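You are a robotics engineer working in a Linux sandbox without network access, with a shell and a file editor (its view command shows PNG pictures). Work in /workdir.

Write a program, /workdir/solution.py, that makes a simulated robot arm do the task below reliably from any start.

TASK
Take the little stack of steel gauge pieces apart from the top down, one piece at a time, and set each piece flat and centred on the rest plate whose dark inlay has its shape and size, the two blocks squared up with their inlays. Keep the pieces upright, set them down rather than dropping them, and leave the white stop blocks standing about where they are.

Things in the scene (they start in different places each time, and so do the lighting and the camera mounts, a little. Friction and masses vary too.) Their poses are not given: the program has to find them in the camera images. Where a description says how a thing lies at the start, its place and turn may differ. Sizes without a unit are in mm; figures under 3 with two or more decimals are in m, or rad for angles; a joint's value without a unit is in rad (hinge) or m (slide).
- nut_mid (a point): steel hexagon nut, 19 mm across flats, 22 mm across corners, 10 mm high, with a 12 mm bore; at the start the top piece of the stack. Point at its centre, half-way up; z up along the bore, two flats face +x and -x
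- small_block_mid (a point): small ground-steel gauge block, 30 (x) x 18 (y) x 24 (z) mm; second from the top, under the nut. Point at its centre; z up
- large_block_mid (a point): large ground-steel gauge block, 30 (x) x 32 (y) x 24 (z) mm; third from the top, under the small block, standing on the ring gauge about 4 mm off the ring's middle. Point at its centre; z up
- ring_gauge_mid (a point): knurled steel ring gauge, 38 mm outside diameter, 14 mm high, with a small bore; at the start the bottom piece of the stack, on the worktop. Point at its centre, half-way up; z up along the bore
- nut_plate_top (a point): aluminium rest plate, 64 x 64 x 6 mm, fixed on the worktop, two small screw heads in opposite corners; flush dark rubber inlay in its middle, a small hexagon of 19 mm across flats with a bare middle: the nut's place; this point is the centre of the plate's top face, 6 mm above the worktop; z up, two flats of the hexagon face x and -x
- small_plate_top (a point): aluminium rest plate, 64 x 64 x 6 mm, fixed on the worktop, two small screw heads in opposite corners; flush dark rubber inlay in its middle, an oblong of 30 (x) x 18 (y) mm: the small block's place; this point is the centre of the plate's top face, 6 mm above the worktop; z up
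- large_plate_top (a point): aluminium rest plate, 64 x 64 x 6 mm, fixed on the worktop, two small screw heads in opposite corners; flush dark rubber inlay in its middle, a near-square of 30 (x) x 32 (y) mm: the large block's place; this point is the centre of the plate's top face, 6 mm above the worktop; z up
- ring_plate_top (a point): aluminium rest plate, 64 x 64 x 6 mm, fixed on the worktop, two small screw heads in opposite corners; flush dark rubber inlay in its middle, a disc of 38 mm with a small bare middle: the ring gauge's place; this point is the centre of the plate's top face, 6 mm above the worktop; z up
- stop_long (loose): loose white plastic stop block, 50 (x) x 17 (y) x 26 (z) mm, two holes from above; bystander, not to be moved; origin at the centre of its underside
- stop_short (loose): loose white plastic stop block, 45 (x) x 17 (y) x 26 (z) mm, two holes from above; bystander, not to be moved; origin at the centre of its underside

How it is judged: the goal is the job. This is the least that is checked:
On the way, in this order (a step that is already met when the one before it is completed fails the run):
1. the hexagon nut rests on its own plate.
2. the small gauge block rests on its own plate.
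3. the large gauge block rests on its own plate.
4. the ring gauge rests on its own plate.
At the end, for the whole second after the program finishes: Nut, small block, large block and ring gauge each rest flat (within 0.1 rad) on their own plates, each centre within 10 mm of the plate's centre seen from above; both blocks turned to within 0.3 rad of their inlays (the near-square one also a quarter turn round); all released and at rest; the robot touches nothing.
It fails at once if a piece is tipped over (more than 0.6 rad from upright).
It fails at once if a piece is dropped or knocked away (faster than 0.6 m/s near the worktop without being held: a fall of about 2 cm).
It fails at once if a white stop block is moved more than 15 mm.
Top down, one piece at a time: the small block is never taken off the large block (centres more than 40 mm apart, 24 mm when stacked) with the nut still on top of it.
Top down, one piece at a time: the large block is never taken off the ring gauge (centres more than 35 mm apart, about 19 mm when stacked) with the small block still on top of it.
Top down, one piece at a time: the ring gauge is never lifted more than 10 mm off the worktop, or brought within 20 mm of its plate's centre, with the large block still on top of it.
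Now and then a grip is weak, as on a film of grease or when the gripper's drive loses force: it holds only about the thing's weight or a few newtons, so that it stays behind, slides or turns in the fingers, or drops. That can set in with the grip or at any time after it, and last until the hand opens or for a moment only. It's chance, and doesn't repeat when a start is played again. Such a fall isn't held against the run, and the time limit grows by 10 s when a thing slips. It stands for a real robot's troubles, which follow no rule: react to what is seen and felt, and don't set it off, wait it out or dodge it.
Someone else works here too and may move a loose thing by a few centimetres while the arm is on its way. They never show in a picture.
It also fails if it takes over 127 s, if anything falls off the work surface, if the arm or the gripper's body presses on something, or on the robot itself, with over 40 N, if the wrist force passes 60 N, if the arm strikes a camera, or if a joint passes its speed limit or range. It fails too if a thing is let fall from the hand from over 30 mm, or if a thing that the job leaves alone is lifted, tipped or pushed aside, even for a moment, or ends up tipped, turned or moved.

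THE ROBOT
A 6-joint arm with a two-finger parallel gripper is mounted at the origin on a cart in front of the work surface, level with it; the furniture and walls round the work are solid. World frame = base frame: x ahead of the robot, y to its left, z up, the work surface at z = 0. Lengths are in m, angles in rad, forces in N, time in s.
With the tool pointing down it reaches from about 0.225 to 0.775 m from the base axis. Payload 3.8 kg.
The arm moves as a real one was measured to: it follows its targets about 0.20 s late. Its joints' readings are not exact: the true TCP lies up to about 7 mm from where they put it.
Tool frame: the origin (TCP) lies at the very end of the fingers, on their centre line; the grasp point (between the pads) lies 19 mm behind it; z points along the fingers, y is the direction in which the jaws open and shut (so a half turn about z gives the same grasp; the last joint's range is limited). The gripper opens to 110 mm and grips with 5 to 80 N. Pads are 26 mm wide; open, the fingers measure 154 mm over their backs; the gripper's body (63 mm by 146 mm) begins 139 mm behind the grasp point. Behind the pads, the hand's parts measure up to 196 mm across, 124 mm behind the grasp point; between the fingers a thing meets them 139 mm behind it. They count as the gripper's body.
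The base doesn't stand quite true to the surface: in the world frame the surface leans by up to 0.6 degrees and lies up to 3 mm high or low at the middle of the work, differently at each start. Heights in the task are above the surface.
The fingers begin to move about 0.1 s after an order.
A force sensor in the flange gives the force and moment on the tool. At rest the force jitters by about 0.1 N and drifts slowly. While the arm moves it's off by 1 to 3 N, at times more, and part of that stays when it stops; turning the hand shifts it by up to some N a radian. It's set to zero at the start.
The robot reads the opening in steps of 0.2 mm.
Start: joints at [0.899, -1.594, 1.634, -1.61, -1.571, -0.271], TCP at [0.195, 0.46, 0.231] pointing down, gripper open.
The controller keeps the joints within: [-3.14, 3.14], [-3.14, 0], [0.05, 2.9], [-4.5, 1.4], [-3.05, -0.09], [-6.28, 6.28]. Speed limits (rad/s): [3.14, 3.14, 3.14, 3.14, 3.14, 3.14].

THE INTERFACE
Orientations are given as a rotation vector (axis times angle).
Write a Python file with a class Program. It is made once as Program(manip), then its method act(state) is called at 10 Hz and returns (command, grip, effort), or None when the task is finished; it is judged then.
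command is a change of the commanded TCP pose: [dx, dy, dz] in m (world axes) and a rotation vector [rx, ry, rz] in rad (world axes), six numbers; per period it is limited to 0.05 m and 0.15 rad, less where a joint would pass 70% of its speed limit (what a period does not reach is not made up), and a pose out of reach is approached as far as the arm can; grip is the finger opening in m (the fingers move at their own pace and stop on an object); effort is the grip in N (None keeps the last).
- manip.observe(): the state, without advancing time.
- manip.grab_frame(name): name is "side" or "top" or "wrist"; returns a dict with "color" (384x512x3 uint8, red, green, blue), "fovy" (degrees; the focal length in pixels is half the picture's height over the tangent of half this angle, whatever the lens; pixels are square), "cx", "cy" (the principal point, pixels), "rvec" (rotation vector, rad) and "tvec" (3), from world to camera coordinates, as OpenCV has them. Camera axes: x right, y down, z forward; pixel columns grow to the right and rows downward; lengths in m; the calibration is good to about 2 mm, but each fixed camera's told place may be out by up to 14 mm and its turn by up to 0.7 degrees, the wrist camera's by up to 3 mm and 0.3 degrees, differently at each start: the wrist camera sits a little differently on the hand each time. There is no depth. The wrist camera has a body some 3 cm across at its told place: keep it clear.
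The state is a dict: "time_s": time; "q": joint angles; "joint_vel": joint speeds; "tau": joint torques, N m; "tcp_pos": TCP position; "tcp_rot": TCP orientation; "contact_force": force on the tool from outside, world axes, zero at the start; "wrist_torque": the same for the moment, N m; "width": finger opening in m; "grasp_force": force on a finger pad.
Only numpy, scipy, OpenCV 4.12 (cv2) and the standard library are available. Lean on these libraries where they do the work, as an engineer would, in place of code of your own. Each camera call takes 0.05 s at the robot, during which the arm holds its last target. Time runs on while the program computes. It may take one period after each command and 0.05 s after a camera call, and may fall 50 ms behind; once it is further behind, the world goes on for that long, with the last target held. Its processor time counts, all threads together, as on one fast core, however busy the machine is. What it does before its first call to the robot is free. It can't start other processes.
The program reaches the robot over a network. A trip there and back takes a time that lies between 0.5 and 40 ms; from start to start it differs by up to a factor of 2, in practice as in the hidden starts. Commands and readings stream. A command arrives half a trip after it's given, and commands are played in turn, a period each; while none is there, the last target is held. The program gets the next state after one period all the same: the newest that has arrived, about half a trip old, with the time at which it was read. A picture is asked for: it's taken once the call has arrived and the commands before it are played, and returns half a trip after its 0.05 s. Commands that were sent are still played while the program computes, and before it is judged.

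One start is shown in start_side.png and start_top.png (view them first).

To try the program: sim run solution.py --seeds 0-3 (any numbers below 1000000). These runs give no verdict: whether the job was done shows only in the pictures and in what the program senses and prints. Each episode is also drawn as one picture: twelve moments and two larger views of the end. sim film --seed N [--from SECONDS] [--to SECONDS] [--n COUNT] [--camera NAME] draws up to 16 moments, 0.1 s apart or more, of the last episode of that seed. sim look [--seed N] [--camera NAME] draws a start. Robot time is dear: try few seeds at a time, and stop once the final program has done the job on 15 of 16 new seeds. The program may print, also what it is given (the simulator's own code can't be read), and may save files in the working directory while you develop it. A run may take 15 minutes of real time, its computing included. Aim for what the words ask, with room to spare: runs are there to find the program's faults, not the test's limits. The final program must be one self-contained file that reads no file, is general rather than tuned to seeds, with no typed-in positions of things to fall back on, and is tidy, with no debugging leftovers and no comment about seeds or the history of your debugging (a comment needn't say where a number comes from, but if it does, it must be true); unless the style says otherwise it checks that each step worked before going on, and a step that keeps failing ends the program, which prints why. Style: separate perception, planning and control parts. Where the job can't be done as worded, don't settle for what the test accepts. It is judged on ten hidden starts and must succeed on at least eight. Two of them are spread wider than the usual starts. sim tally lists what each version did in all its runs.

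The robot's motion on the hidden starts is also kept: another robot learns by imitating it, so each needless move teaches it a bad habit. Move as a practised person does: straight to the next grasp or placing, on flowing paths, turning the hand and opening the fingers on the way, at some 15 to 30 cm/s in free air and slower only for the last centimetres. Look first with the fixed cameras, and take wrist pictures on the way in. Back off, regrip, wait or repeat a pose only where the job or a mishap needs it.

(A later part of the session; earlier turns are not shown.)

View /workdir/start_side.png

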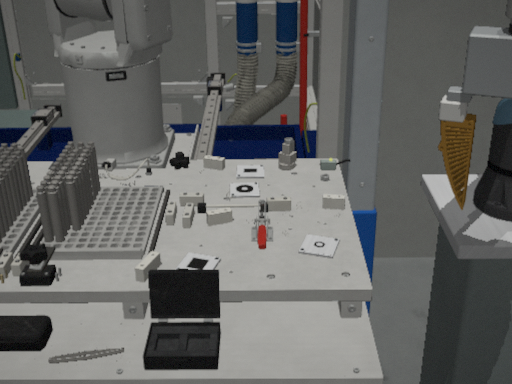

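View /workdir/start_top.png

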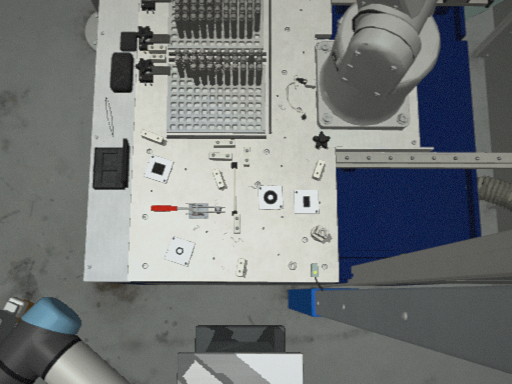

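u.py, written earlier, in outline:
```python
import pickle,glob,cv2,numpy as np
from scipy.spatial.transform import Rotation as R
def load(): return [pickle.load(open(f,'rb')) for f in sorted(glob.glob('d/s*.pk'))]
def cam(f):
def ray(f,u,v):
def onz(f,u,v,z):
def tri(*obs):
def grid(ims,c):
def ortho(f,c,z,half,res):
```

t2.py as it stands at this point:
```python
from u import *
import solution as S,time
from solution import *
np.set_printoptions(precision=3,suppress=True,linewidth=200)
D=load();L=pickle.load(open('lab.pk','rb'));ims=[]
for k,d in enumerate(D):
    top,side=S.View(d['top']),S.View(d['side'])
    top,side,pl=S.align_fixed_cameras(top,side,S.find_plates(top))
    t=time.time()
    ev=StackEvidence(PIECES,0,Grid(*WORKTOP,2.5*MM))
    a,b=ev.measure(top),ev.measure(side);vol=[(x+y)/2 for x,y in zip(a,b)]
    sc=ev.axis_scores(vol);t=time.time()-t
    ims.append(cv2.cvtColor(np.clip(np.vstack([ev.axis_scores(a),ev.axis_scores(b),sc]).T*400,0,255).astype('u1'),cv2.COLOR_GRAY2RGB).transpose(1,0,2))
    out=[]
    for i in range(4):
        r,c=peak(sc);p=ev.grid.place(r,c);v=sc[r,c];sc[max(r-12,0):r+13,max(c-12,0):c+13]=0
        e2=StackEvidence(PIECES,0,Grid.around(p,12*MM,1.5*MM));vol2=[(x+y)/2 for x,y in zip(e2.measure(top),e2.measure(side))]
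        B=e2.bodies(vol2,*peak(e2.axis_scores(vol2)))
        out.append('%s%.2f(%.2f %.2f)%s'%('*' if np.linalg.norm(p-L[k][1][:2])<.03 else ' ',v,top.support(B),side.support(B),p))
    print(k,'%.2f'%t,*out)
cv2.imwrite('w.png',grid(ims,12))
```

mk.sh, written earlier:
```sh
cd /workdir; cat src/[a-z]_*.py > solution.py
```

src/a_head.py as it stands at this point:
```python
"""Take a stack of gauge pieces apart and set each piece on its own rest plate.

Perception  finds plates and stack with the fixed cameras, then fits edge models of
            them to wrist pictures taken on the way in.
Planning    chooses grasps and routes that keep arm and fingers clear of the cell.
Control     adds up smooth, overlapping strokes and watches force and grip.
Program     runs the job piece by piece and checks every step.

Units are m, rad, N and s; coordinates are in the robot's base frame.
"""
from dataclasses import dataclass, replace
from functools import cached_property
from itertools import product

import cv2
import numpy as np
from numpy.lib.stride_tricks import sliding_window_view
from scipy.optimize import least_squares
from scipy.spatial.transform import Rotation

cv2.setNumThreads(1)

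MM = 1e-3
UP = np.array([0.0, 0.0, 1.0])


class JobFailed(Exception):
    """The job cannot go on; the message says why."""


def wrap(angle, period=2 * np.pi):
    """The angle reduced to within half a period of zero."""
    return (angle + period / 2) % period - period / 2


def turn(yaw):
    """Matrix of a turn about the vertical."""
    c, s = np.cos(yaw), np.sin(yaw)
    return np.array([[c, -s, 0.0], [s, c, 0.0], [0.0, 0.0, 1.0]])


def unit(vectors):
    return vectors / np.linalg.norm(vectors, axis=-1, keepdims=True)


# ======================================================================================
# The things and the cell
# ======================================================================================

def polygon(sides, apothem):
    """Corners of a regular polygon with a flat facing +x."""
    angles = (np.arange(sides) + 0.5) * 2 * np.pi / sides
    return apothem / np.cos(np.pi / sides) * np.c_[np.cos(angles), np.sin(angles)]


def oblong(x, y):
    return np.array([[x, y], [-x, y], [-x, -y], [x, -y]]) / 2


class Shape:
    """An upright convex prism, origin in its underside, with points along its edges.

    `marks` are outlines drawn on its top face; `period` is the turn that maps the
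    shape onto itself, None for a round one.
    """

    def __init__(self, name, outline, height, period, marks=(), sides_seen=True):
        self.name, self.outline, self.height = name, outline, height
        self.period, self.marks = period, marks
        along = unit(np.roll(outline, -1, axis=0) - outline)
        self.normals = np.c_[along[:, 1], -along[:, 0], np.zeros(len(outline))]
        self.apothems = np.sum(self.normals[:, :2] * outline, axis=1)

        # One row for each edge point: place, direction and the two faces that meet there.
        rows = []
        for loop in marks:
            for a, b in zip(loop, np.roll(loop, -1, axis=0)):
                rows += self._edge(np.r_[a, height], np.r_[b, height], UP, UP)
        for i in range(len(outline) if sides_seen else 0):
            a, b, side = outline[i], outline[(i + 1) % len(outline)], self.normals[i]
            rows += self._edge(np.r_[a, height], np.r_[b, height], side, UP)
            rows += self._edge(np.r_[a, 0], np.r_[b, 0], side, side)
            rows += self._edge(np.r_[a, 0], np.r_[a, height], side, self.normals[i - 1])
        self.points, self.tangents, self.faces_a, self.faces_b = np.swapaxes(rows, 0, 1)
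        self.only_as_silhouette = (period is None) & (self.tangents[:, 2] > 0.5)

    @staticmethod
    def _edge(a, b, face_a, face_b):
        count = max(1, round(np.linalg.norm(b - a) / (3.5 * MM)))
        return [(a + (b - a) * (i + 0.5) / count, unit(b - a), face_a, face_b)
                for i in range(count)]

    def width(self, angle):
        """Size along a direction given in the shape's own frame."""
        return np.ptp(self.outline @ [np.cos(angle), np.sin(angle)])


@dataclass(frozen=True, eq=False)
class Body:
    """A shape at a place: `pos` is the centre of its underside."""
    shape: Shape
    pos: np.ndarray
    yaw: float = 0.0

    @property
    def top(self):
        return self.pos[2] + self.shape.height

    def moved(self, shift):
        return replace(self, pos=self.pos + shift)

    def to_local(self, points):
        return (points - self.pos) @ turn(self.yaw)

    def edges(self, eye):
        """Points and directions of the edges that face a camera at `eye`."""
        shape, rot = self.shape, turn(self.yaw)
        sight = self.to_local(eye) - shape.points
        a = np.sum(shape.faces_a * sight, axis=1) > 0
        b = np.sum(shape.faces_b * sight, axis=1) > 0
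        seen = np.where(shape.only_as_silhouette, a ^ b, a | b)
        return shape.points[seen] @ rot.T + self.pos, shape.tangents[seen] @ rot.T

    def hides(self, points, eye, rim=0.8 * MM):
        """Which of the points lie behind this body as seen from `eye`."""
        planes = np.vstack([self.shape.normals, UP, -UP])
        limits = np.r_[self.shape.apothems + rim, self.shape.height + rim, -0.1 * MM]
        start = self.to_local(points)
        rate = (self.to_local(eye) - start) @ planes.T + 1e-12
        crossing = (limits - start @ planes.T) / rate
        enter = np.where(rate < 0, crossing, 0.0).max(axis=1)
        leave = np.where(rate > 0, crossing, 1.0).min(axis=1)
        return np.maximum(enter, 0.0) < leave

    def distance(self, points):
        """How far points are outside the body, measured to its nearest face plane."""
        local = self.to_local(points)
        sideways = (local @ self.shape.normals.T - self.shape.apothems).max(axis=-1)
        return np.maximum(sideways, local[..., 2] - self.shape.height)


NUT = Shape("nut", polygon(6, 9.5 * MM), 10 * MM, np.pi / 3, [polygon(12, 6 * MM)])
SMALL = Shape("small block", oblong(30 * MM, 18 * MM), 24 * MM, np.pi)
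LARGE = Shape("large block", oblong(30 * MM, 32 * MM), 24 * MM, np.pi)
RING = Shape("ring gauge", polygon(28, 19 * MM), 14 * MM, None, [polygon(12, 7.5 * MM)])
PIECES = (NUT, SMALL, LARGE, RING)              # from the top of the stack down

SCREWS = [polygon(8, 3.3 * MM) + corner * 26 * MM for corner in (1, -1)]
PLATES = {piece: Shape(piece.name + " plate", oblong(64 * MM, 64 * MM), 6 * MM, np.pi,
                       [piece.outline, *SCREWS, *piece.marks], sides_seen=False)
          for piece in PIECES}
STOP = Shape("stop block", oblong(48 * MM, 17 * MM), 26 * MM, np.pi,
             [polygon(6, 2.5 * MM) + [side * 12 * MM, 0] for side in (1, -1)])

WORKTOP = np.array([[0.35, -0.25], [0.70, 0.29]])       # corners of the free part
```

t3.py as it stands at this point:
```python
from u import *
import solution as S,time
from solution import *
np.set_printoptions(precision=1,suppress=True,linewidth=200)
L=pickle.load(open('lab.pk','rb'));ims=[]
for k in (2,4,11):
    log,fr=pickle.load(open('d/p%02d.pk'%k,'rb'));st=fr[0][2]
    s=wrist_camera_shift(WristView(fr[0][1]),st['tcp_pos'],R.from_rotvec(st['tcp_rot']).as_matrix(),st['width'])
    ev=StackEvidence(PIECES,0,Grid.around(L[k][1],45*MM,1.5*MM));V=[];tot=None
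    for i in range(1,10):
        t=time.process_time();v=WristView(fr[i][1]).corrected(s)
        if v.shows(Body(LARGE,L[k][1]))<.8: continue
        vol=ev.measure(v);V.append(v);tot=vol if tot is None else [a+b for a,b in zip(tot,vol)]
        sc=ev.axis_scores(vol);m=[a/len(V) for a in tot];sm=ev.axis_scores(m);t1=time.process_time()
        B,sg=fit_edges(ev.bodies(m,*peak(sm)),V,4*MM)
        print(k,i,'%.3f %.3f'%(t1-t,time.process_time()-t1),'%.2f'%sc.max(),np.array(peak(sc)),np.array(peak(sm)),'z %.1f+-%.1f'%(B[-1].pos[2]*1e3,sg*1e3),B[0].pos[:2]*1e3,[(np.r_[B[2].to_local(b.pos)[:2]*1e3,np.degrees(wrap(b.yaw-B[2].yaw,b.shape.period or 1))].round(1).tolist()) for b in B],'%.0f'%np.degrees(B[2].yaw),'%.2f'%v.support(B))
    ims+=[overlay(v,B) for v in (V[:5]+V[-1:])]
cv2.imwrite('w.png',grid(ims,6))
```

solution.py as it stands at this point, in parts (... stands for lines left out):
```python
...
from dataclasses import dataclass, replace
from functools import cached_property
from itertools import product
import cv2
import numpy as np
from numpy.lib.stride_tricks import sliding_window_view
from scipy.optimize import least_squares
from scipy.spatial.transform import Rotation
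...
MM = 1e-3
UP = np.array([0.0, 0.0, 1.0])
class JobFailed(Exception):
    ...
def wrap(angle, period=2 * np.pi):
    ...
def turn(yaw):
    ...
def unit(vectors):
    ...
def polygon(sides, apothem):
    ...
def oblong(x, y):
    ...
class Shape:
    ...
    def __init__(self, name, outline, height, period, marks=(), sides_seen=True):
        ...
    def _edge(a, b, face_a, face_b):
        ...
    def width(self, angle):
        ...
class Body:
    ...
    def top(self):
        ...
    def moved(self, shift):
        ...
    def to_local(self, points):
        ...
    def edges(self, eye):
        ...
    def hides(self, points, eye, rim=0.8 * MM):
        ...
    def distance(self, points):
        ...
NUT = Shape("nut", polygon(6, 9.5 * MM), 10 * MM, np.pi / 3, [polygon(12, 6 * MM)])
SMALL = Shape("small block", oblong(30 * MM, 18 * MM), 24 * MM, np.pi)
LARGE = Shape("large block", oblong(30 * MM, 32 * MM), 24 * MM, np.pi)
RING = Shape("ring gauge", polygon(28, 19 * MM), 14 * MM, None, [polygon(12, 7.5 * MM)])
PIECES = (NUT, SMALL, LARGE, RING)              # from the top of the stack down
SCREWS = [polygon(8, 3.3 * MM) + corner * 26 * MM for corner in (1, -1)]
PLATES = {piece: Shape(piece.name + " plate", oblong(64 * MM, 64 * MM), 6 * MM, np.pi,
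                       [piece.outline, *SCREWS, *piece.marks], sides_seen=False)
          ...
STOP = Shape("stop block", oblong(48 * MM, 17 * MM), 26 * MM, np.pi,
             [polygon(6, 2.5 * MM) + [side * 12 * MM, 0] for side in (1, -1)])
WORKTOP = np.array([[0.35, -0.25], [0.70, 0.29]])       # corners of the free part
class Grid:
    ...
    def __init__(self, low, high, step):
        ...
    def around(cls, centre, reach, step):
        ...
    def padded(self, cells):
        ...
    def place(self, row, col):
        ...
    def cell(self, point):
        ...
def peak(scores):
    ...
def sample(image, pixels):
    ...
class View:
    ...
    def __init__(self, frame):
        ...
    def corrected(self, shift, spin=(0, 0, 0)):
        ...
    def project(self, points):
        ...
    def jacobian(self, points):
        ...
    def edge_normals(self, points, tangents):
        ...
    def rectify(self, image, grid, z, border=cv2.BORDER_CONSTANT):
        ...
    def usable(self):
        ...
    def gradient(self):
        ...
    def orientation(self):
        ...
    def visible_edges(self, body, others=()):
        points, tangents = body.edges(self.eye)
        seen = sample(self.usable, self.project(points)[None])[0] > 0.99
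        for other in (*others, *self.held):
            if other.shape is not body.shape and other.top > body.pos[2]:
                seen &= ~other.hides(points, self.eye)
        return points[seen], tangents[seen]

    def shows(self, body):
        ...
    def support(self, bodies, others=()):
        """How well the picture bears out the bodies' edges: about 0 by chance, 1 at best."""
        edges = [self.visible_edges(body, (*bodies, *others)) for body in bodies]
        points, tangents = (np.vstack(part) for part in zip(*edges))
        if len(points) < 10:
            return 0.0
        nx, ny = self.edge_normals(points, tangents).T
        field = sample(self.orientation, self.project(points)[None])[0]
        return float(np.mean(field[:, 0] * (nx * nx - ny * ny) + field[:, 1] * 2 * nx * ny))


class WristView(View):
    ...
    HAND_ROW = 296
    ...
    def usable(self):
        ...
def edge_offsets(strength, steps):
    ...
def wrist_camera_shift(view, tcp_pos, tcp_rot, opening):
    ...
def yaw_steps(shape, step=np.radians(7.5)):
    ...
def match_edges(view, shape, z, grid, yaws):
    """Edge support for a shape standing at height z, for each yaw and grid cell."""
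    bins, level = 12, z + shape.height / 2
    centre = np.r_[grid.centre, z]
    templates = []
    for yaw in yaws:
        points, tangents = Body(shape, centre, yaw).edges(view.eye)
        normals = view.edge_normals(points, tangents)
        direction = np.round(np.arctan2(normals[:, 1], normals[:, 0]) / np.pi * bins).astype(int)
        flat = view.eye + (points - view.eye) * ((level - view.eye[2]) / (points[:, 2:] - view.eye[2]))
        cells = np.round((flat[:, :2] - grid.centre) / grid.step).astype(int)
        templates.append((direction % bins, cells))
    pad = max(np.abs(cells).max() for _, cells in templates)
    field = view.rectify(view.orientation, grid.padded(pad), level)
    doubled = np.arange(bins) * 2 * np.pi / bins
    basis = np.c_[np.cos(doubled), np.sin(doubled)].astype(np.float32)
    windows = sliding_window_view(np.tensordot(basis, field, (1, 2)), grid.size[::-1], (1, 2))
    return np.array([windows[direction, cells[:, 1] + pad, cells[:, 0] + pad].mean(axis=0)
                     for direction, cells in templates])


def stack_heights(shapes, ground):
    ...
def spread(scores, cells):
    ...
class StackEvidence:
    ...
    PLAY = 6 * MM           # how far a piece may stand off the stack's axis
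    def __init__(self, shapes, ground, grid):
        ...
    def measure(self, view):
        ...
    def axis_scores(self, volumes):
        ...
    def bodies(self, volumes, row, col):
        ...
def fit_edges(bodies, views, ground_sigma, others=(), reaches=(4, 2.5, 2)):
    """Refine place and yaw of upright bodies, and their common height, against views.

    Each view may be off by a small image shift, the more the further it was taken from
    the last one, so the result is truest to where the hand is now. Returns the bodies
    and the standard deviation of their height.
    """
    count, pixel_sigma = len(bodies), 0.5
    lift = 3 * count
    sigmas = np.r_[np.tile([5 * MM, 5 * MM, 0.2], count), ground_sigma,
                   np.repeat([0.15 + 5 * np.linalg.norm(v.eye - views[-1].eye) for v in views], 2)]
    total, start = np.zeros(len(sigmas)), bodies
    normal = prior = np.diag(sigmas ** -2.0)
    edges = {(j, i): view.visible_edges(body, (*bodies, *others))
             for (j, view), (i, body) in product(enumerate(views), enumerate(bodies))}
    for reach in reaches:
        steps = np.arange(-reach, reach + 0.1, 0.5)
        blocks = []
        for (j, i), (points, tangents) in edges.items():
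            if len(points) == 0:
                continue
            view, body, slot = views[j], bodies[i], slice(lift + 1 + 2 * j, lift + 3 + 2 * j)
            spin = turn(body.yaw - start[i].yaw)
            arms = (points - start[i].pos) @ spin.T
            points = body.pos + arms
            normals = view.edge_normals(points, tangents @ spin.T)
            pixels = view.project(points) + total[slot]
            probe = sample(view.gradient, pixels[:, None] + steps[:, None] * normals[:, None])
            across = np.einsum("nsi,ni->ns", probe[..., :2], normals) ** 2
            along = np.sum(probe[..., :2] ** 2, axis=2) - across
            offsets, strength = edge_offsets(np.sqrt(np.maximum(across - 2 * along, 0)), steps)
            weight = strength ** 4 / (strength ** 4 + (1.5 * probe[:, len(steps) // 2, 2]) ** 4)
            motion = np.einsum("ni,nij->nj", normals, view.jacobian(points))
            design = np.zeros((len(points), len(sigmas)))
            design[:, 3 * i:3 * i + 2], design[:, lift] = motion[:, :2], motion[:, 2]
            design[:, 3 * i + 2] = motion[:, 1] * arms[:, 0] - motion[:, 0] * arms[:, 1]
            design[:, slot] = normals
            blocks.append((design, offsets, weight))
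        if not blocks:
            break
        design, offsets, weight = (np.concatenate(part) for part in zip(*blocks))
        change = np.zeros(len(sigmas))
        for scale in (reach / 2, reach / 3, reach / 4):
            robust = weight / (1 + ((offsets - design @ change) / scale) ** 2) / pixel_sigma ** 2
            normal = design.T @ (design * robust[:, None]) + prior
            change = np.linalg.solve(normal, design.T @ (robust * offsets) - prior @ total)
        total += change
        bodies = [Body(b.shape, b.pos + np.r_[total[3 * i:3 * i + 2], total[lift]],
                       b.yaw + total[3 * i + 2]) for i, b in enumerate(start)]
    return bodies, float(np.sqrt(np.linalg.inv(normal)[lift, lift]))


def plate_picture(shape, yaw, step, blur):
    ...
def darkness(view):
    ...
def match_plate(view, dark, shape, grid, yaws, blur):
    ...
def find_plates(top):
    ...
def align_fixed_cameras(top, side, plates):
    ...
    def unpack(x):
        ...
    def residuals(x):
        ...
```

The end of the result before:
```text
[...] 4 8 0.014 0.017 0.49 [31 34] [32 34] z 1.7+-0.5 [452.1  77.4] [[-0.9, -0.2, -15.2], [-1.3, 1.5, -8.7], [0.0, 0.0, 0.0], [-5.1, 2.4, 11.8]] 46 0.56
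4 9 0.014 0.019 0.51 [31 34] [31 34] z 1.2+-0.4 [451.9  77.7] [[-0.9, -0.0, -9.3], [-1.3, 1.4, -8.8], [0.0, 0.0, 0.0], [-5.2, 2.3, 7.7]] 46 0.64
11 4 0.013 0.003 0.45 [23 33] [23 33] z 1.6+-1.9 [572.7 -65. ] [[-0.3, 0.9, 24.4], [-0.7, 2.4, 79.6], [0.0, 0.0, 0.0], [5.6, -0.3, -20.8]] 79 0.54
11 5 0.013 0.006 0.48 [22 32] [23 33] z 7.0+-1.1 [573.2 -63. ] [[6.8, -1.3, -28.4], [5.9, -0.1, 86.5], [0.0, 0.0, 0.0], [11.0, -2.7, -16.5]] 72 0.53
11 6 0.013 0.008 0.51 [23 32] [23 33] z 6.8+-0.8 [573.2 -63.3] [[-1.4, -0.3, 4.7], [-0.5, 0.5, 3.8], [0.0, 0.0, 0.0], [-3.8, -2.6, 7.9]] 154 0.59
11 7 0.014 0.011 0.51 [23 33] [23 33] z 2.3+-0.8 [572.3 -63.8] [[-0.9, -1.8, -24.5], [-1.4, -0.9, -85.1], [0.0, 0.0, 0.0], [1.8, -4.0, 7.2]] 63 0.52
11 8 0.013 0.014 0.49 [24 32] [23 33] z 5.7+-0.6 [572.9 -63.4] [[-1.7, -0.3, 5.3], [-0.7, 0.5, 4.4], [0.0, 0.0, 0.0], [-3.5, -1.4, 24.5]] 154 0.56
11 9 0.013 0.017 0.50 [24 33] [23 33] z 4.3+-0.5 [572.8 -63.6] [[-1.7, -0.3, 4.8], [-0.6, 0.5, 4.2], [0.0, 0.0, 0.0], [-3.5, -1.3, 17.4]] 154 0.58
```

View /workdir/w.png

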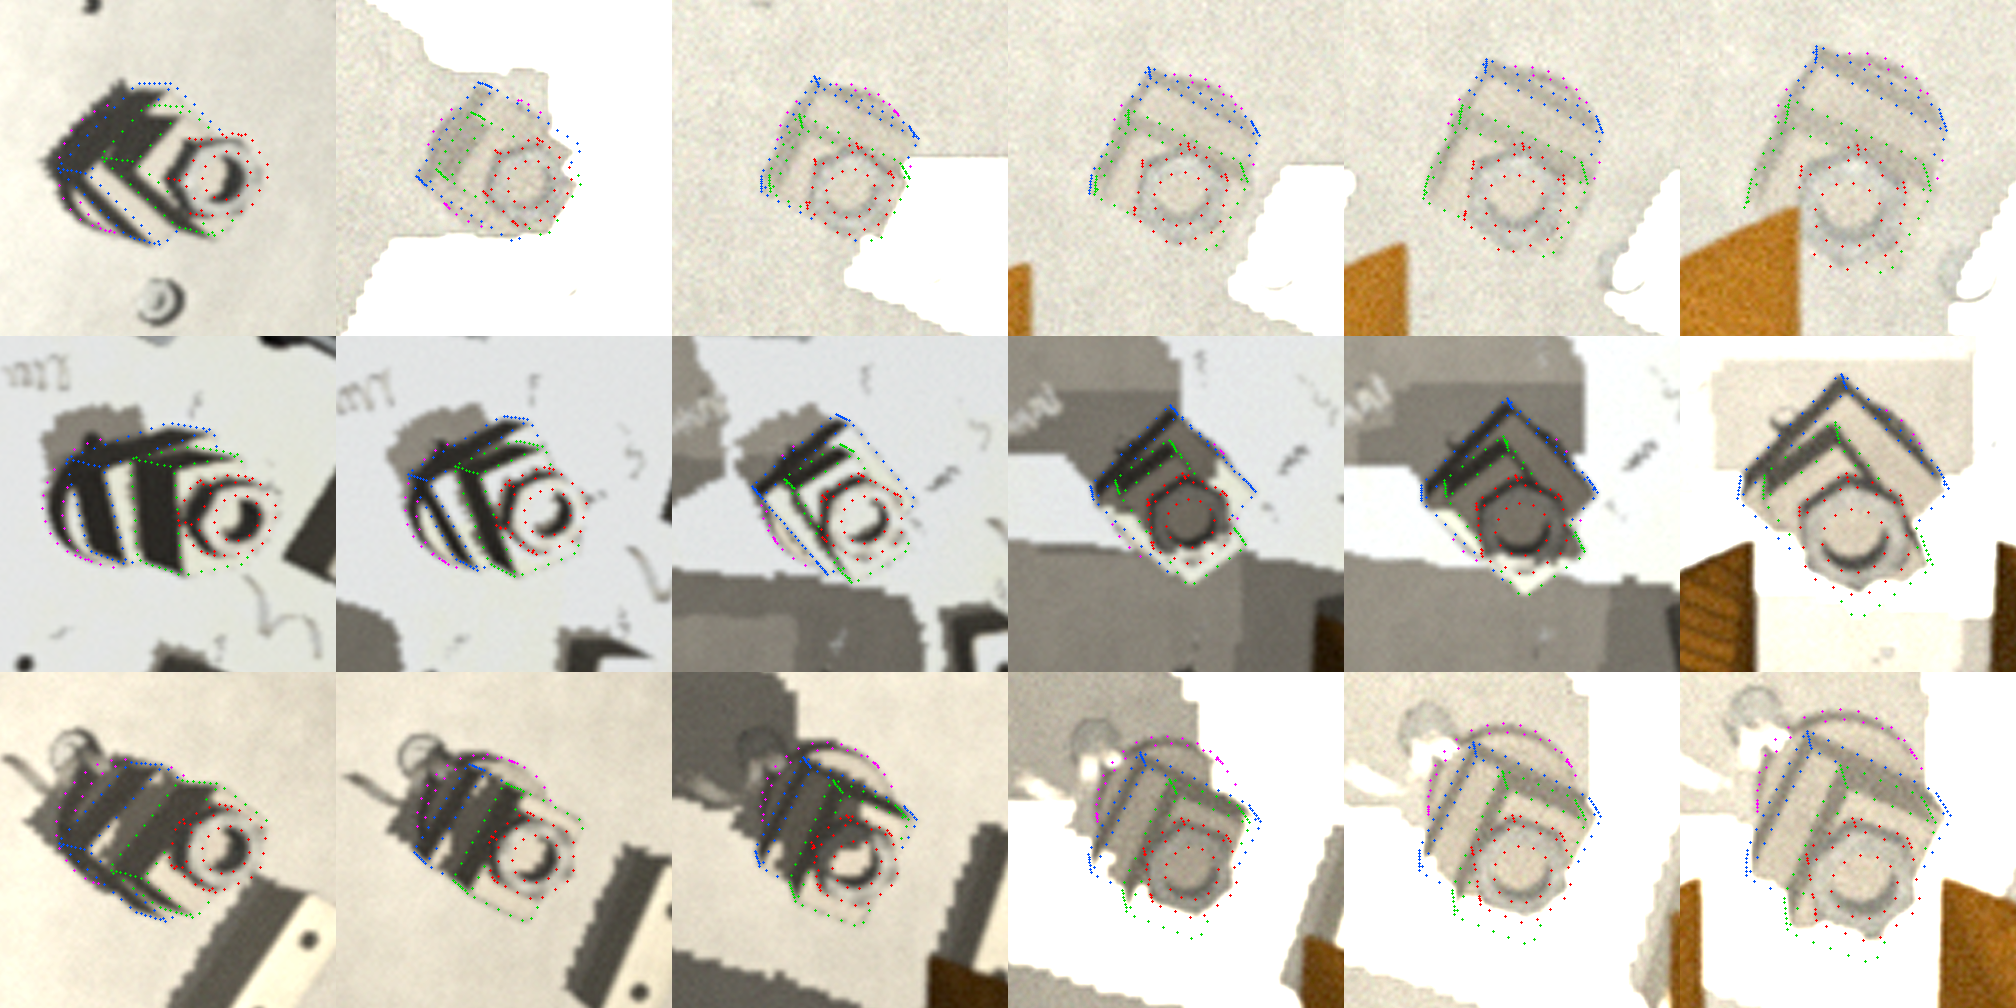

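```bash
cd /workdir; python3 - <<'E'
import re
p='src/a_head.py';s=open(p).read()
a=s.index('    `marks` are outlines');b=s.index('    def width(')
s=s[:a]+'''    `period` is the turn that maps the shape onto itself, None for a round one.
    `marks` are outlines on its top face: dark inside if they run anticlockwise,
    bright inside if clockwise.
    """

    def __init__(self, name, outline, height, period, marks=(), sides_seen=True):
        self.name, self.outline, self.height = name, outline, height
        self.period, self.marks = period, marks
        self.normals = self._outward(outline)
        self.apothems = np.sum(self.normals[:, :2] * outline, axis=1)

        # One row for each edge point: its place, its direction, the two faces that meet
        # there and the way to the brighter side (upright faces are mostly the darker).
        rows = []
        for loop in marks:
            for a, b, out in zip(loop, np.roll(loop, -1, axis=0), self._outward(loop)):
                rows += self._edge(np.r_[a, height], np.r_[b, height], UP, UP, out)
        for i in range(len(outline) if sides_seen else 0):
            a, b = outline[i], outline[(i + 1) % len(outline)]
            side, before = self.normals[i], self.normals[i - 1]
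            rows += self._edge(np.r_[a, height], np.r_[b, height], side, UP, -side)
            rows += self._edge(np.r_[a, 0], np.r_[b, 0], side, side, side)
            rows += self._edge(np.r_[a, 0], np.r_[a, height], side, before, side + before)
        self.points, self.tangents, self.faces_a, self.faces_b, self.bright = np.swapaxes(rows, 0, 1)
        self.upright = self.tangents[:, 2] > 0.5

    @staticmethod
    def _outward(loop):
        along = unit(np.roll(loop, -1, axis=0) - loop)
        return np.c_[along[:, 1], -along[:, 0], np.zeros(len(loop))]

    @staticmethod
    def _edge(a, b, *vectors):
        count = max(1, round(np.linalg.norm(b - a) / (3 * MM)))
        return [(a + (b - a) * (i + 0.5) / count, unit(b - a), *vectors) for i in range(count)]

'''+s[b:]
a=s.index('        """Points and directions of the edges');b=s.index('    def hides(')
s=s[:a]+'''        """Points, directions and bright sides (zero if unknown) of the edges facing `eye`."""
        shape, rot = self.shape, turn(self.yaw)
        sight = self.to_local(eye) - shape.points
        a = np.sum(shape.faces_a * sight, axis=1) > 0
        b = np.sum(shape.faces_b * sight, axis=1) > 0
        seen = np.where(shape.upright & (shape.period is None), a ^ b, a | b)
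        bright = shape.bright * np.where(shape.upright, a ^ b, a)[:, None]
        return (shape.points[seen] @ rot.T + self.pos, shape.tangents[seen] @ rot.T,
                bright[seen] @ rot.T)

'''+s[b:]
s=s.replace("[piece.outline, *SCREWS, *piece.marks], sides_seen=False)","[piece.outline, *SCREWS, *(bore[::-1] for bore in piece.marks)],\n                       sides_seen=False)")
open(p,'w').write(s)
p='src/b_vision.py';s=open(p).read()
s=s.replace('''        points, tangents = body.edges(self.eye)
        seen''','''        points, tangents, bright = body.edges(self.eye)
        seen''').replace("return points[seen], tangents[seen]","return points[seen], tangents[seen], bright[seen]")
s=s.replace("points, tangents = (np.vstack","points, tangents, _ = (np.vstack").replace("points, tangents = Body(shape","points, tangents, _ = Body(shape")
s=s.replace("for (j, i), (points, tangents) in edges","for (j, i), (points, tangents, bright) in edges")
s=s.replace("for v in views], 2)]","for v in views], 2),\n                   0.3]")
a=s.index('            across = np.einsum');b=s.index('            design = np.zeros((len(points)')
s=s[:a]+'''            motion = np.einsum("ni,nij->nj", normals, view.jacobian(points))
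            polarity = np.sign(np.sum(motion * (bright @ spin.T), axis=1))
            across = np.einsum("nsi,ni->ns", probe[..., :2], normals)
            aligned = np.sqrt(np.maximum(3 * across ** 2 - 2 * np.sum(probe[..., :2] ** 2, axis=2), 0))
            aligned[across * polarity[:, None] < 0] *= 0.1
            offsets, strength = edge_offsets(aligned, steps)
            offsets -= polarity * total[-1]
            weight = strength ** 4 / (strength ** 4 + (1.5 * probe[:, len(steps) // 2, 2]) ** 4)
            weight[polarity == 0] *= 0.4
'''+s[b:]
s=s.replace("design[:, slot] = normals\n","design[:, slot], design[:, -1] = normals, polarity\n")
open(p,'w').write(s)
E
sh mk.sh; python3 t3.py
cat > t4.py <<'E'
from u import *
from solution import *
np.set_printoptions(precision=1,suppress=True,linewidth=200)
D=load()
for k,n in ((2,2),(4,4),(11,11),(50,4)):
    log,fr=pickle.load(open('d/p%02d.pk'%k,'rb'));st=fr[0][2];d=D[n]
    s=wrist_camera_shift(WristView(fr[0][1]),st['tcp_pos'],R.from_rotvec(st['tcp_rot']).as_matrix(),st['width'])
    top,side,pl=align_fixed_cameras(View(d['top']),View(d['side']),find_plates(View(d['top'])))
    for pc,p in pl.items():
        V=[];o=''
        for f in fr[1:]:
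            if f[0]=='side':continue
            v=WristView(f[1]).corrected(s)
            if v.shows(p)<.9: continue
            g=Grid.around(p.pos,.03,.001);sc=match_edges(v,p.shape,0,g,[p.yaw])[0]
            if sc.max()<.5: continue
            V.append(v);b=Body(p.shape,np.r_[g.place(*peak(sc)),0],p.yaw)
            b1,s1=fit_edges([b],[v],.01);b2,s2=fit_edges([b],V,.01)
            o+=' | %.2f %.1f(%.1f) %.1f(%.1f)'%(sc.max(),b1[0].pos[2]*1e3,s1*1e3,b2[0].pos[2]*1e3,s2*1e3)
        if V: print(k,pc.name[:4],p.pos*1e3,(b2[0].pos-p.pos)[:2]*1e3,o)
E
python3 t4.py
```

```bash
cd /workdir; cat > t2.py <<'E'
from u import *
import solution as S,time
from solution import *
np.set_printoptions(precision=3,suppress=True,linewidth=200)
D=load();ims=[];res=[]
for k,d in enumerate(D):
    top,side=S.View(d['top']),S.View(d['side'])
    top,side,pl=S.align_fixed_cameras(top,side,S.find_plates(top))
    g=Grid(WORKTOP[0]+.02,WORKTOP[1]-.02,2.5*MM)
    ev=StackEvidence(PIECES,0,g)
    gr=top.gradient;m=np.hypot(gr[...,0],gr[...,1]);w=m/(m+3*gr[...,2])
    W=top.rectify(w,g.padded(20),.035)
    yy,xx=np.mgrid[-16:17,-16:17];rr=np.hypot(xx,yy)*2.5
    inn=cv2.filter2D(W,-1,(rr<19)/(rr<19).sum())[20:-20,20:-20];an=(rr>29)&(rr<40);out=cv2.filter2D(W,-1,an/an.sum())[20:-20,20:-20]
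    a,b=ev.measure(top),ev.measure(side);vol=[(x+y)/2 for x,y in zip(a,b)]
    dp=ev.axis_scores(vol);sc=dp+.7*(inn-.7*out)
    Y,X=np.mgrid[:g.size[1],:g.size[0]];P=g.low+np.dstack([X,Y])*g.step
    for p in pl.values(): sc[np.linalg.norm(P-p.pos[:2],axis=2)<.05]=-1
    o=[]
    for i in range(6):
        r,c=peak(sc);p=ev.grid.place(r,c);v=sc[r,c];sc[max(r-10,0):r+11,max(c-10,0):c+11]=0
        e2=StackEvidence(PIECES,0,Grid.around(p,12*MM,1.5*MM));vol2=[(x+y)/2 for x,y in zip(e2.measure(top),e2.measure(side))]
        B=e2.bodies(vol2,*peak(e2.axis_scores(vol2)))
        o.append((v,dp[r,c],inn[r,c],out[r,c],top.support(B),side.support(B),p,B))
    print(k,*['| %.2f %.2f %.2f %.2f (%.2f %.2f) %s'%x[:7] for x in o[:3]])
    ims.append(np.hstack([overlay(top,o[0][7],50,3),overlay(side,o[0][7],50,3)]))
cv2.imwrite('w.png',grid(ims,6))
E
python3 t2.py
```

View /workdir/w.png

```text
2 4 0.019 0.004 0.42 [37 34] [37 34] z 2.0+-2.0 [ 598.3 -130.3] [[-0.5, -0.3, 17.5], [-0.6, 1.2, 4.2], [0.0, 0.0, 0.0], [-2.4, -5.9, -7.5]] 62 0.51
2 5 0.018 0.007 0.37 [37 32] [37 33] z 0.6+-1.4 [ 597.8 -130.5] [[-0.8, -0.2, 16.3], [-0.5, 0.9, 3.4], [0.0, 0.0, 0.0], [-3.4, 0.2, -4.6]] 62 0.52
2 6 0.018 0.011 0.39 [38 33] [37 33] z 0.8+-1.0 [ 597.7 -130. ] [[-0.8, 0.0, 16.4], [-0.3, 1.0, 2.6], [0.0, 0.0, 0.0], [-3.6, 0.3, -0.4]] 62 0.44
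2 7 0.018 0.015 0.36 [38 33] [38 33] z 0.3+-0.9 [ 597.6 -130. ] [[-0.7, 0.1, 18.1], [-0.3, 1.1, 2.6], [0.0, 0.0, 0.0], [-3.6, 0.5, -0.2]] 62 0.44
2 8 0.019 0.016 0.37 [37 34] [38 33] z -0.1+-0.8 [ 597.6 -130. ] [[-0.7, 0.2, 18.8], [-0.2, 1.2, 2.6], [0.0, 0.0, 0.0], [-3.6, 0.5, -0.9]] 62 0.48
2 9 0.017 0.021 0.34 [37 33] [38 33] z -0.5+-0.7 [ 597.7 -130. ] [[-0.8, 0.3, 19.3], [-0.3, 1.2, 2.3], [0.0, 0.0, 0.0], [-3.6, 0.6, -1.7]] 62 0.52
4 3 0.016 0.004 0.47 [30 33] [30 33] z -2.1+-2.3 [452.2  74.5] [[-1.0, -0.7, -6.6], [-1.2, 1.6, -6.5], [0.0, 0.0, 0.0], [-4.9, 1.6, 23.6]] 44 0.59
4 4 0.016 0.007 0.44 [29 34] [28 34] z -1.8+-1.7 [451.8  75.7] [[3.5, -3.0, -14.6], [5.5, -1.9, -72.2], [0.0, 0.0, 0.0], [-4.3, -1.0, -0.9]] 110 0.39
4 5 0.016 0.010 0.46 [36 35] [32 33] z -0.1+-1.2 [451.7  76.8] [[-1.6, 0.5, 19.3], [0.6, 0.7, 81.7], [0.0, 0.0, 0.0], [0.8, 4.8, -27.5]] 135 0.49
4 6 0.015 0.014 0.50 [30 33] [30 34] z 0.7+-0.9 [451.8  77. ] [[-1.2, -0.3, -11.8], [-1.4, 1.5, -7.9], [0.0, 0.0, 0.0], [-5.5, 1.8, 4.6]] 46 0.58
4 7 0.015 0.017 0.49 [31 35] [30 34] z 1.0+-0.8 [451.7  77.3] [[-1.1, -0.2, -10.4], [-1.4, 1.5, -8.1], [0.0, 0.0, 0.0], [-5.4, 1.9, 8.0]] 46 0.62
4 8 0.018 0.021 0.50 [31 34] [30 34] z 0.0+-0.7 [451.6  77.4] [[-1.1, -0.2, -10.2], [-1.3, 1.5, -8.4], [0.0, 0.0, 0.0], [-5.4, 2.0, 12.5]] 46 0.59
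4 9 0.017 0.035 0.51 [31 34] [31 33] z -0.8+-0.6 [451.4  77.5] [[-1.1, -0.2, -10.2], [-1.3, 1.5, -8.5], [0.0, 0.0, 0.0], [-5.3, 2.1, 11.1]] 46 0.62
11 4 0.033 0.013 0.44 [24 33] [24 33] z 0.0+-2.0 [572.7 -65.7] [[-1.3, -1.9, -25.3], [-2.0, -0.8, -88.1], [0.0, 0.0, 0.0], [4.8, -1.7, -16.8]] 65 0.53
11 5 0.032 0.015 0.50 [21 30] [24 32] z 5.2+-1.4 [572.9 -63.5] [[-1.8, -0.1, 7.7], [-0.8, 0.5, 3.5], [0.0, 0.0, 0.0], [-2.7, -4.7, 17.1]] 155 0.56
11 6 0.030 0.011 0.50 [23 32] [23 33] z 4.8+-1.0 [572.7 -63.5] [[-1.6, -0.2, 5.8], [-0.7, 0.6, 3.7], [0.0, 0.0, 0.0], [-3.6, -1.4, 16.5]] 154 0.55
11 7 0.018 0.013 0.51 [24 33] [24 33] z 1.0+-0.9 [571.9 -63.9] [[-0.9, -2.1, -24.8], [-1.6, -1.1, -86.2], [0.0, 0.0, 0.0], [0.6, -3.9, -1.8]] 64 0.52
11 8 0.015 0.017 0.49 [25 32] [24 33] z 0.7+-0.8 [571.9 -63.8] [[-0.8, -2.1, -24.9], [-1.6, -1.2, -86.7], [0.0, 0.0, 0.0], [0.6, -4.0, -8.8]] 64 0.52
11 9 0.016 0.020 0.49 [23 33] [24 33] z 1.5+-0.7 [572.1 -63.7] [[-1.7, -0.2, 4.6], [-0.8, 0.6, 3.7], [0.0, 0.0, 0.0], [-3.4, -1.4, 18.0]] 154 0.58
2 larg [ 483.1 -202.1   -0. ] [2.1 4.2]  | 0.91 1.4(1.6) 1.4(1.6)
2 ring [446.8 -94.1  -0. ] [-0.4  3.1]  | 0.91 -7.1(2.6) -7.1(2.6) | 0.93 -6.8(1.6) -6.3(1.4)
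2 smal [416.7 213.6  -0. ] [0.3 3.2]  | 0.87 -1.8(2.6) -1.8(2.6) | 0.85 1.1(2.7) -0.7(1.7) | 0.87 -2.9(2.5) -1.1(1.3) | 0.89 -1.0(2.5) -1.2(1.1) | 0.87 -1.1(2.5) -1.1(1.0)
2 nut [635.9 157.8   0. ] [-0.2  3.5]  | 0.82 3.4(2.5) 3.4(2.5) | 0.89 1.4(2.1) 2.6(1.4) | 0.85 2.0(2.3) 2.4(1.1)
4 larg [559.4 -65.3  -0. ] [5.6 7.2]  | 0.93 1.5(2.1) 1.5(2.1) | 0.91 1.7(1.9) 2.0(1.4) | 0.92 1.7(1.7) 2.0(1.1) | 0.93 1.2(1.5) 2.0(0.9) | 0.94 0.6(1.2) 1.6(0.7)
4 smal [563. 199.  -0.] [ 5.8 10.4]  | 0.85 5.0(2.1) 5.0(2.1) | 0.86 3.3(1.9) 4.5(1.4) | 0.85 4.6(1.6) 4.6(1.0) | 0.90 4.5(1.4) 4.7(0.8) | 0.86 4.5(1.2) 4.7(0.7)
4 nut [ 470.2 -131.1   -0. ] [4.8 6.6]  | 0.92 -0.3(2.3) -0.3(2.3) | 0.92 -0.4(2.2) -0.1(1.6) | 0.93 -0.2(1.8) -0.3(1.2) | 0.94 0.6(1.6) 0.1(1.0) | 0.94 0.9(1.3) 0.3(0.8)
11 larg [406.2 135.7  -0. ] [ 0.8 -5.4]  | 0.85 2.2(2.9) 2.2(2.9) | 0.91 5.0(2.6) 4.4(1.8) | 0.90 6.0(2.5) 5.4(1.4)
11 ring [ 448.3 -119.2   -0. ] [ 1.  -8.5]  | 0.93 -1.6(2.6) -1.6(2.6) | 0.95 0.7(1.9) 1.0(1.4)
11 smal [567.2 230.6  -0. ] [ 0.5 -5.6]  | 0.84 6.6(2.4) 6.6(2.4) | 0.87 5.4(2.2) 5.9(1.4) | 0.92 5.0(2.3) 5.8(1.1) | 0.90 4.6(2.1) 5.6(1.0)
11 nut [ 519.8 -189.9   -0. ] [ 1.8 -6.7]  | 0.90 2.0(2.5) 2.0(2.5) | 0.90 2.2(2.6) 2.9(1.7) | 0.90 2.5(2.3) 3.3(1.3) | 0.91 2.7(2.0) 3.1(1.1) | 0.91 4.4(1.4) 3.5(0.9)
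50 larg [559.4 -65.3  -0. ] [5.5 7.6]  | 0.89 1.3(1.7) 1.3(1.7) | 0.94 2.0(1.1) 2.4(0.9) | 0.93 2.9(0.9) 3.5(0.7) | 0.94 1.8(1.4) 2.2(0.8)
50 ring [ 552.7 -202.5   -0. ] [10.4  0.6]  | 0.85 -1.6(1.4) -1.6(1.4)
50 smal [563. 199.  -0.] [ 5.8 11.5]  | 0.87 3.3(1.4) 3.3(1.4)
50 nut [ 470.2 -131.1   -0. ] [5.1 8.1]  | 0.92 0.9(1.6) 0.9(1.6) | 0.94 1.4(1.2) 1.9(1.0) | 0.93 -0.2(1.6) 1.9(0.8)
```

```text
0 | 0.76 0.35 0.65 0.11 (0.44 0.46) [ 0.417 -0.17 ] | 0.50 0.20 0.51 0.12 (0.38 0.08) [0.593 0.053] | 0.49 0.17 0.63 0.26 (0.08 0.27) [0.512 0.115]
1 | 0.71 0.28 0.67 0.08 (0.35 0.31) [0.6   0.145] | 0.53 0.21 0.55 0.13 (0.44 0.06) [0.578 0.067] | 0.52 0.18 0.70 0.30 (0.36 0.10) [ 0.68  -0.203]
2 | 0.79 0.35 0.69 0.09 (0.41 0.43) [ 0.595 -0.133] | 0.50 0.19 0.56 0.18 (0.15 0.20) [0.517 0.215] | 0.48 0.22 0.44 0.09 (0.30 0.10) [ 0.532 -0.065]
3 | 0.67 0.28 0.69 0.19 (0.38 0.38) [ 0.585 -0.033] | 0.62 0.28 0.58 0.13 (0.44 0.06) [ 0.55  -0.118] | 0.56 0.22 0.61 0.18 (0.45 0.07) [0.598 0.048]
4 | 0.68 0.31 0.58 0.08 (0.41 0.42) [0.443 0.072] | 0.51 0.17 0.68 0.27 (0.38 0.16) [ 0.68  -0.217] | 0.50 0.18 0.64 0.28 (0.33 0.17) [0.63  0.012]
5 | 0.77 0.34 0.67 0.08 (0.38 0.50) [ 0.552 -0.05 ] | 0.52 0.16 0.71 0.26 (0.43 0.11) [ 0.68  -0.213] | 0.51 0.18 0.63 0.24 (0.22 0.15) [0.508 0.12 ]
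6 | 0.83 0.38 0.68 0.04 (0.40 0.46) [0.435 0.22 ] | 0.48 0.20 0.58 0.25 (0.21 0.15) [0.515 0.12 ] | 0.47 0.16 0.59 0.20 (0.16 0.15) [0.515 0.062]
7 | 0.82 0.36 0.73 0.10 (0.48 0.44) [0.598 0.16 ] | 0.50 0.21 0.51 0.14 (0.28 0.17) [ 0.427 -0.205] | 0.49 0.23 0.52 0.21 (0.12 0.28) [ 0.37 -0.19]
8 | 0.77 0.31 0.69 0.06 (0.32 0.53) [0.427 0.17 ] | 0.50 0.19 0.64 0.27 (0.12 0.20) [0.51 0.11] | 0.48 0.21 0.50 0.15 (0.27 0.13) [0.492 0.003]
9 | 0.69 0.28 0.72 0.18 (0.43 0.27) [0.645 0.185] | 0.53 0.21 0.65 0.29 (0.20 0.11) [0.522 0.125] | 0.52 0.27 0.51 0.21 (0.19 0.28) [ 0.372 -0.18 ]
10 | 0.62 0.26 0.64 0.19 (0.30 0.29) [ 0.438 -0.065] | 0.56 0.24 0.59 0.18 (0.37 0.09) [ 0.54  -0.065] | 0.52 0.23 0.53 0.16 (0.37 0.10) [0.378 0.053]
11 | 0.73 0.33 0.64 0.10 (0.43 0.30) [ 0.57  -0.053] | 0.47 0.21 0.45 0.11 (0.32 0.15) [0.598 0.067] | 0.47 0.20 0.49 0.14 (0.30 0.16) [ 0.532 -0.103]
12 | 0.75 0.33 0.66 0.08 (0.40 0.30) [ 0.537 -0.057] | 0.55 0.21 0.54 0.08 (0.30 0.14) [0.405 0.065] | 0.51 0.23 0.53 0.18 (0.42 0.14) [ 0.605 -0.065]
13 | 0.83 0.35 0.74 0.08 (0.48 0.42) [0.603 0.192] | 0.53 0.19 0.59 0.15 (0.17 0.18) [0.517 0.228] | 0.52 0.19 0.51 0.05 (0.28 0.15) [ 0.578 -0.038]
14 | 0.67 0.33 0.59 0.14 (0.43 0.39) [0.432 0.108] | 0.47 0.19 0.58 0.27 (0.33 0.12) [0.635 0.02 ] | 0.46 0.19 0.48 0.15 (0.11 0.22) [ 0.58 -0.05]
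15 | 0.74 0.28 0.70 0.06 (0.31 0.42) [0.637 0.152] | 0.47 0.20 0.42 0.06 (0.34 0.11) [0.588 0.062] | 0.46 0.20 0.40 0.05 (0.31 0.13) [0.375 0.045]
16 | 0.78 0.39 0.67 0.15 (0.47 0.45) [0.633 0.155] | 0.50 0.19 0.61 0.26 (0.33 0.21) [ 0.677 -0.21 ] | 0.50 0.21 0.59 0.26 (0.09 0.18) [0.502 0.12 ]
17 | 0.76 0.41 0.57 0.10 (0.53 0.45) [0.43  0.103] | 0.55 0.28 0.52 0.20 (0.19 0.28) [ 0.378 -0.175] | 0.54 0.25 0.49 0.11 (0.30 0.26) [ 0.58  -0.087]
18 | 0.78 0.38 0.67 0.14 (0.43 0.45) [ 0.435 -0.2  ] | 0.50 0.19 0.61 0.24 (0.16 0.20) [0.512 0.125] | 0.48 0.29 0.56 0.40 (0.30 0.32) [ 0.432 -0.228]
19 | 0.79 0.33 0.75 0.11 (0.39 0.42) [0.595 0.16 ] | 0.55 0.18 0.58 0.08 (0.16 0.12) [ 0.435 -0.168] | 0.51 0.20 0.64 0.29 (0.23 0.16) [0.515 0.11 ]
20 | 0.65 0.28 0.66 0.17 (0.35 0.31) [ 0.62  -0.095] | 0.53 0.21 0.52 0.10 (0.37 0.14) [0.585 0.067] | 0.52 0.19 0.53 0.07 (0.29 0.11) [0.398 0.085]
21 | 0.54 0.27 0.56 0.26 (0.34 0.24) [0.615 0.072] | 0.53 0.23 0.59 0.21 (0.35 0.28) [0.647 0.195] | 0.53 0.25 0.54 0.19 (0.30 0.21) [0.385 0.058]
22 | 0.49 0.20 0.61 0.28 (0.11 0.14) [0.512 0.11 ] | 0.49 0.23 0.55 0.26 (0.43 0.18) [ 0.6   -0.168] | 0.44 0.16 0.55 0.19 (0.26 0.09) [0.5   0.003]
23 | 0.81 0.39 0.68 0.12 (0.38 0.51) [0.635 0.17 ] | 0.54 0.24 0.49 0.08 (0.41 0.08) [ 0.575 -0.045] | 0.52 0.25 0.45 0.08 (0.38 0.10) [0.588 0.053]
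24 | 0.85 0.39 0.71 0.07 (0.49 0.52) [ 0.542 -0.16 ] | 0.54 0.22 0.64 0.27 (0.30 0.11) [0.508 0.118] | 0.52 0.17 0.69 0.29 (0.30 0.18) [ 0.68 -0.21]
25 | 0.74 0.33 0.65 0.11 (0.50 0.37) [ 0.537 -0.123] | 0.50 0.18 0.61 0.23 (0.35 0.22) [ 0.68  -0.205] | 0.46 0.17 0.60 0.25 (0.27 0.11) [0.505 0.13 ]
26 | 0.59 0.30 0.58 0.22 (0.42 0.38) [ 0.402 -0.083] | 0.53 0.23 0.53 0.15 (0.30 0.17) [ 0.63  -0.108] | 0.52 0.24 0.55 0.21 (0.44 0.04) [0.578 0.065]
27 | 0.74 0.34 0.69 0.15 (0.33 0.40) [ 0.525 -0.118] | 0.53 0.20 0.55 0.12 (0.40 0.05) [0.583 0.058] | 0.52 0.17 0.62 0.18 (0.36 0.10) [ 0.568 -0.163]
28 | 0.65 0.25 0.65 0.11 (0.43 0.19) [ 0.463 -0.048] | 0.57 0.23 0.55 0.09 (0.42 0.10) [0.583 0.067] | 0.54 0.20 0.58 0.14 (0.28 0.12) [ 0.588 -0.123]
29 | 0.67 0.32 0.65 0.22 (0.34 0.37) [ 0.45 -0.21] | 0.58 0.27 0.53 0.12 (0.41 0.19) [0.385 0.022] | 0.55 0.24 0.59 0.21 (0.44 0.21) [ 0.675 -0.092]
30 | 0.79 0.35 0.68 0.08 (0.44 0.42) [0.585 0.13 ] | 0.52 0.21 0.61 0.25 (0.19 0.13) [0.512 0.125] | 0.45 0.17 0.57 0.26 (0.22 0.15) [0.633 0.033]
31 | 0.72 0.29 0.68 0.10 (0.43 0.33) [0.427 0.24 ] | 0.55 0.22 0.66 0.27 (0.21 0.07) [0.512 0.113] | 0.55 0.21 0.54 0.09 (0.40 0.11) [0.585 0.053]
32 | 0.76 0.33 0.67 0.10 (0.36 0.38) [ 0.573 -0.113] | 0.55 0.25 0.55 0.18 (0.37 0.18) [0.497 0.022] | 0.52 0.21 0.65 0.29 (0.23 0.13) [0.515 0.127]
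33 | 0.69 0.29 0.69 0.17 (0.41 0.43) [0.613 0.19 ] | 0.51 0.23 0.51 0.14 (0.29 0.19) [ 0.535 -0.092] | 0.50 0.22 0.49 0.14 (0.27 0.25) [0.375 0.008]
34 | 0.71 0.32 0.61 0.08 (0.44 0.39) [ 0.46  -0.125] | 0.51 0.22 0.49 0.10 (0.41 0.06) [0.578 0.055] | 0.50 0.24 0.47 0.15 (0.38 0.27) [ 0.482 -0.038]
35 | 0.79 0.36 0.67 0.08 (0.33 0.49) [0.405 0.197] | 0.52 0.21 0.49 0.07 (0.23 0.19) [0.37 0.06] | 0.51 0.21 0.50 0.11 (0.42 0.05) [0.588 0.058]
```

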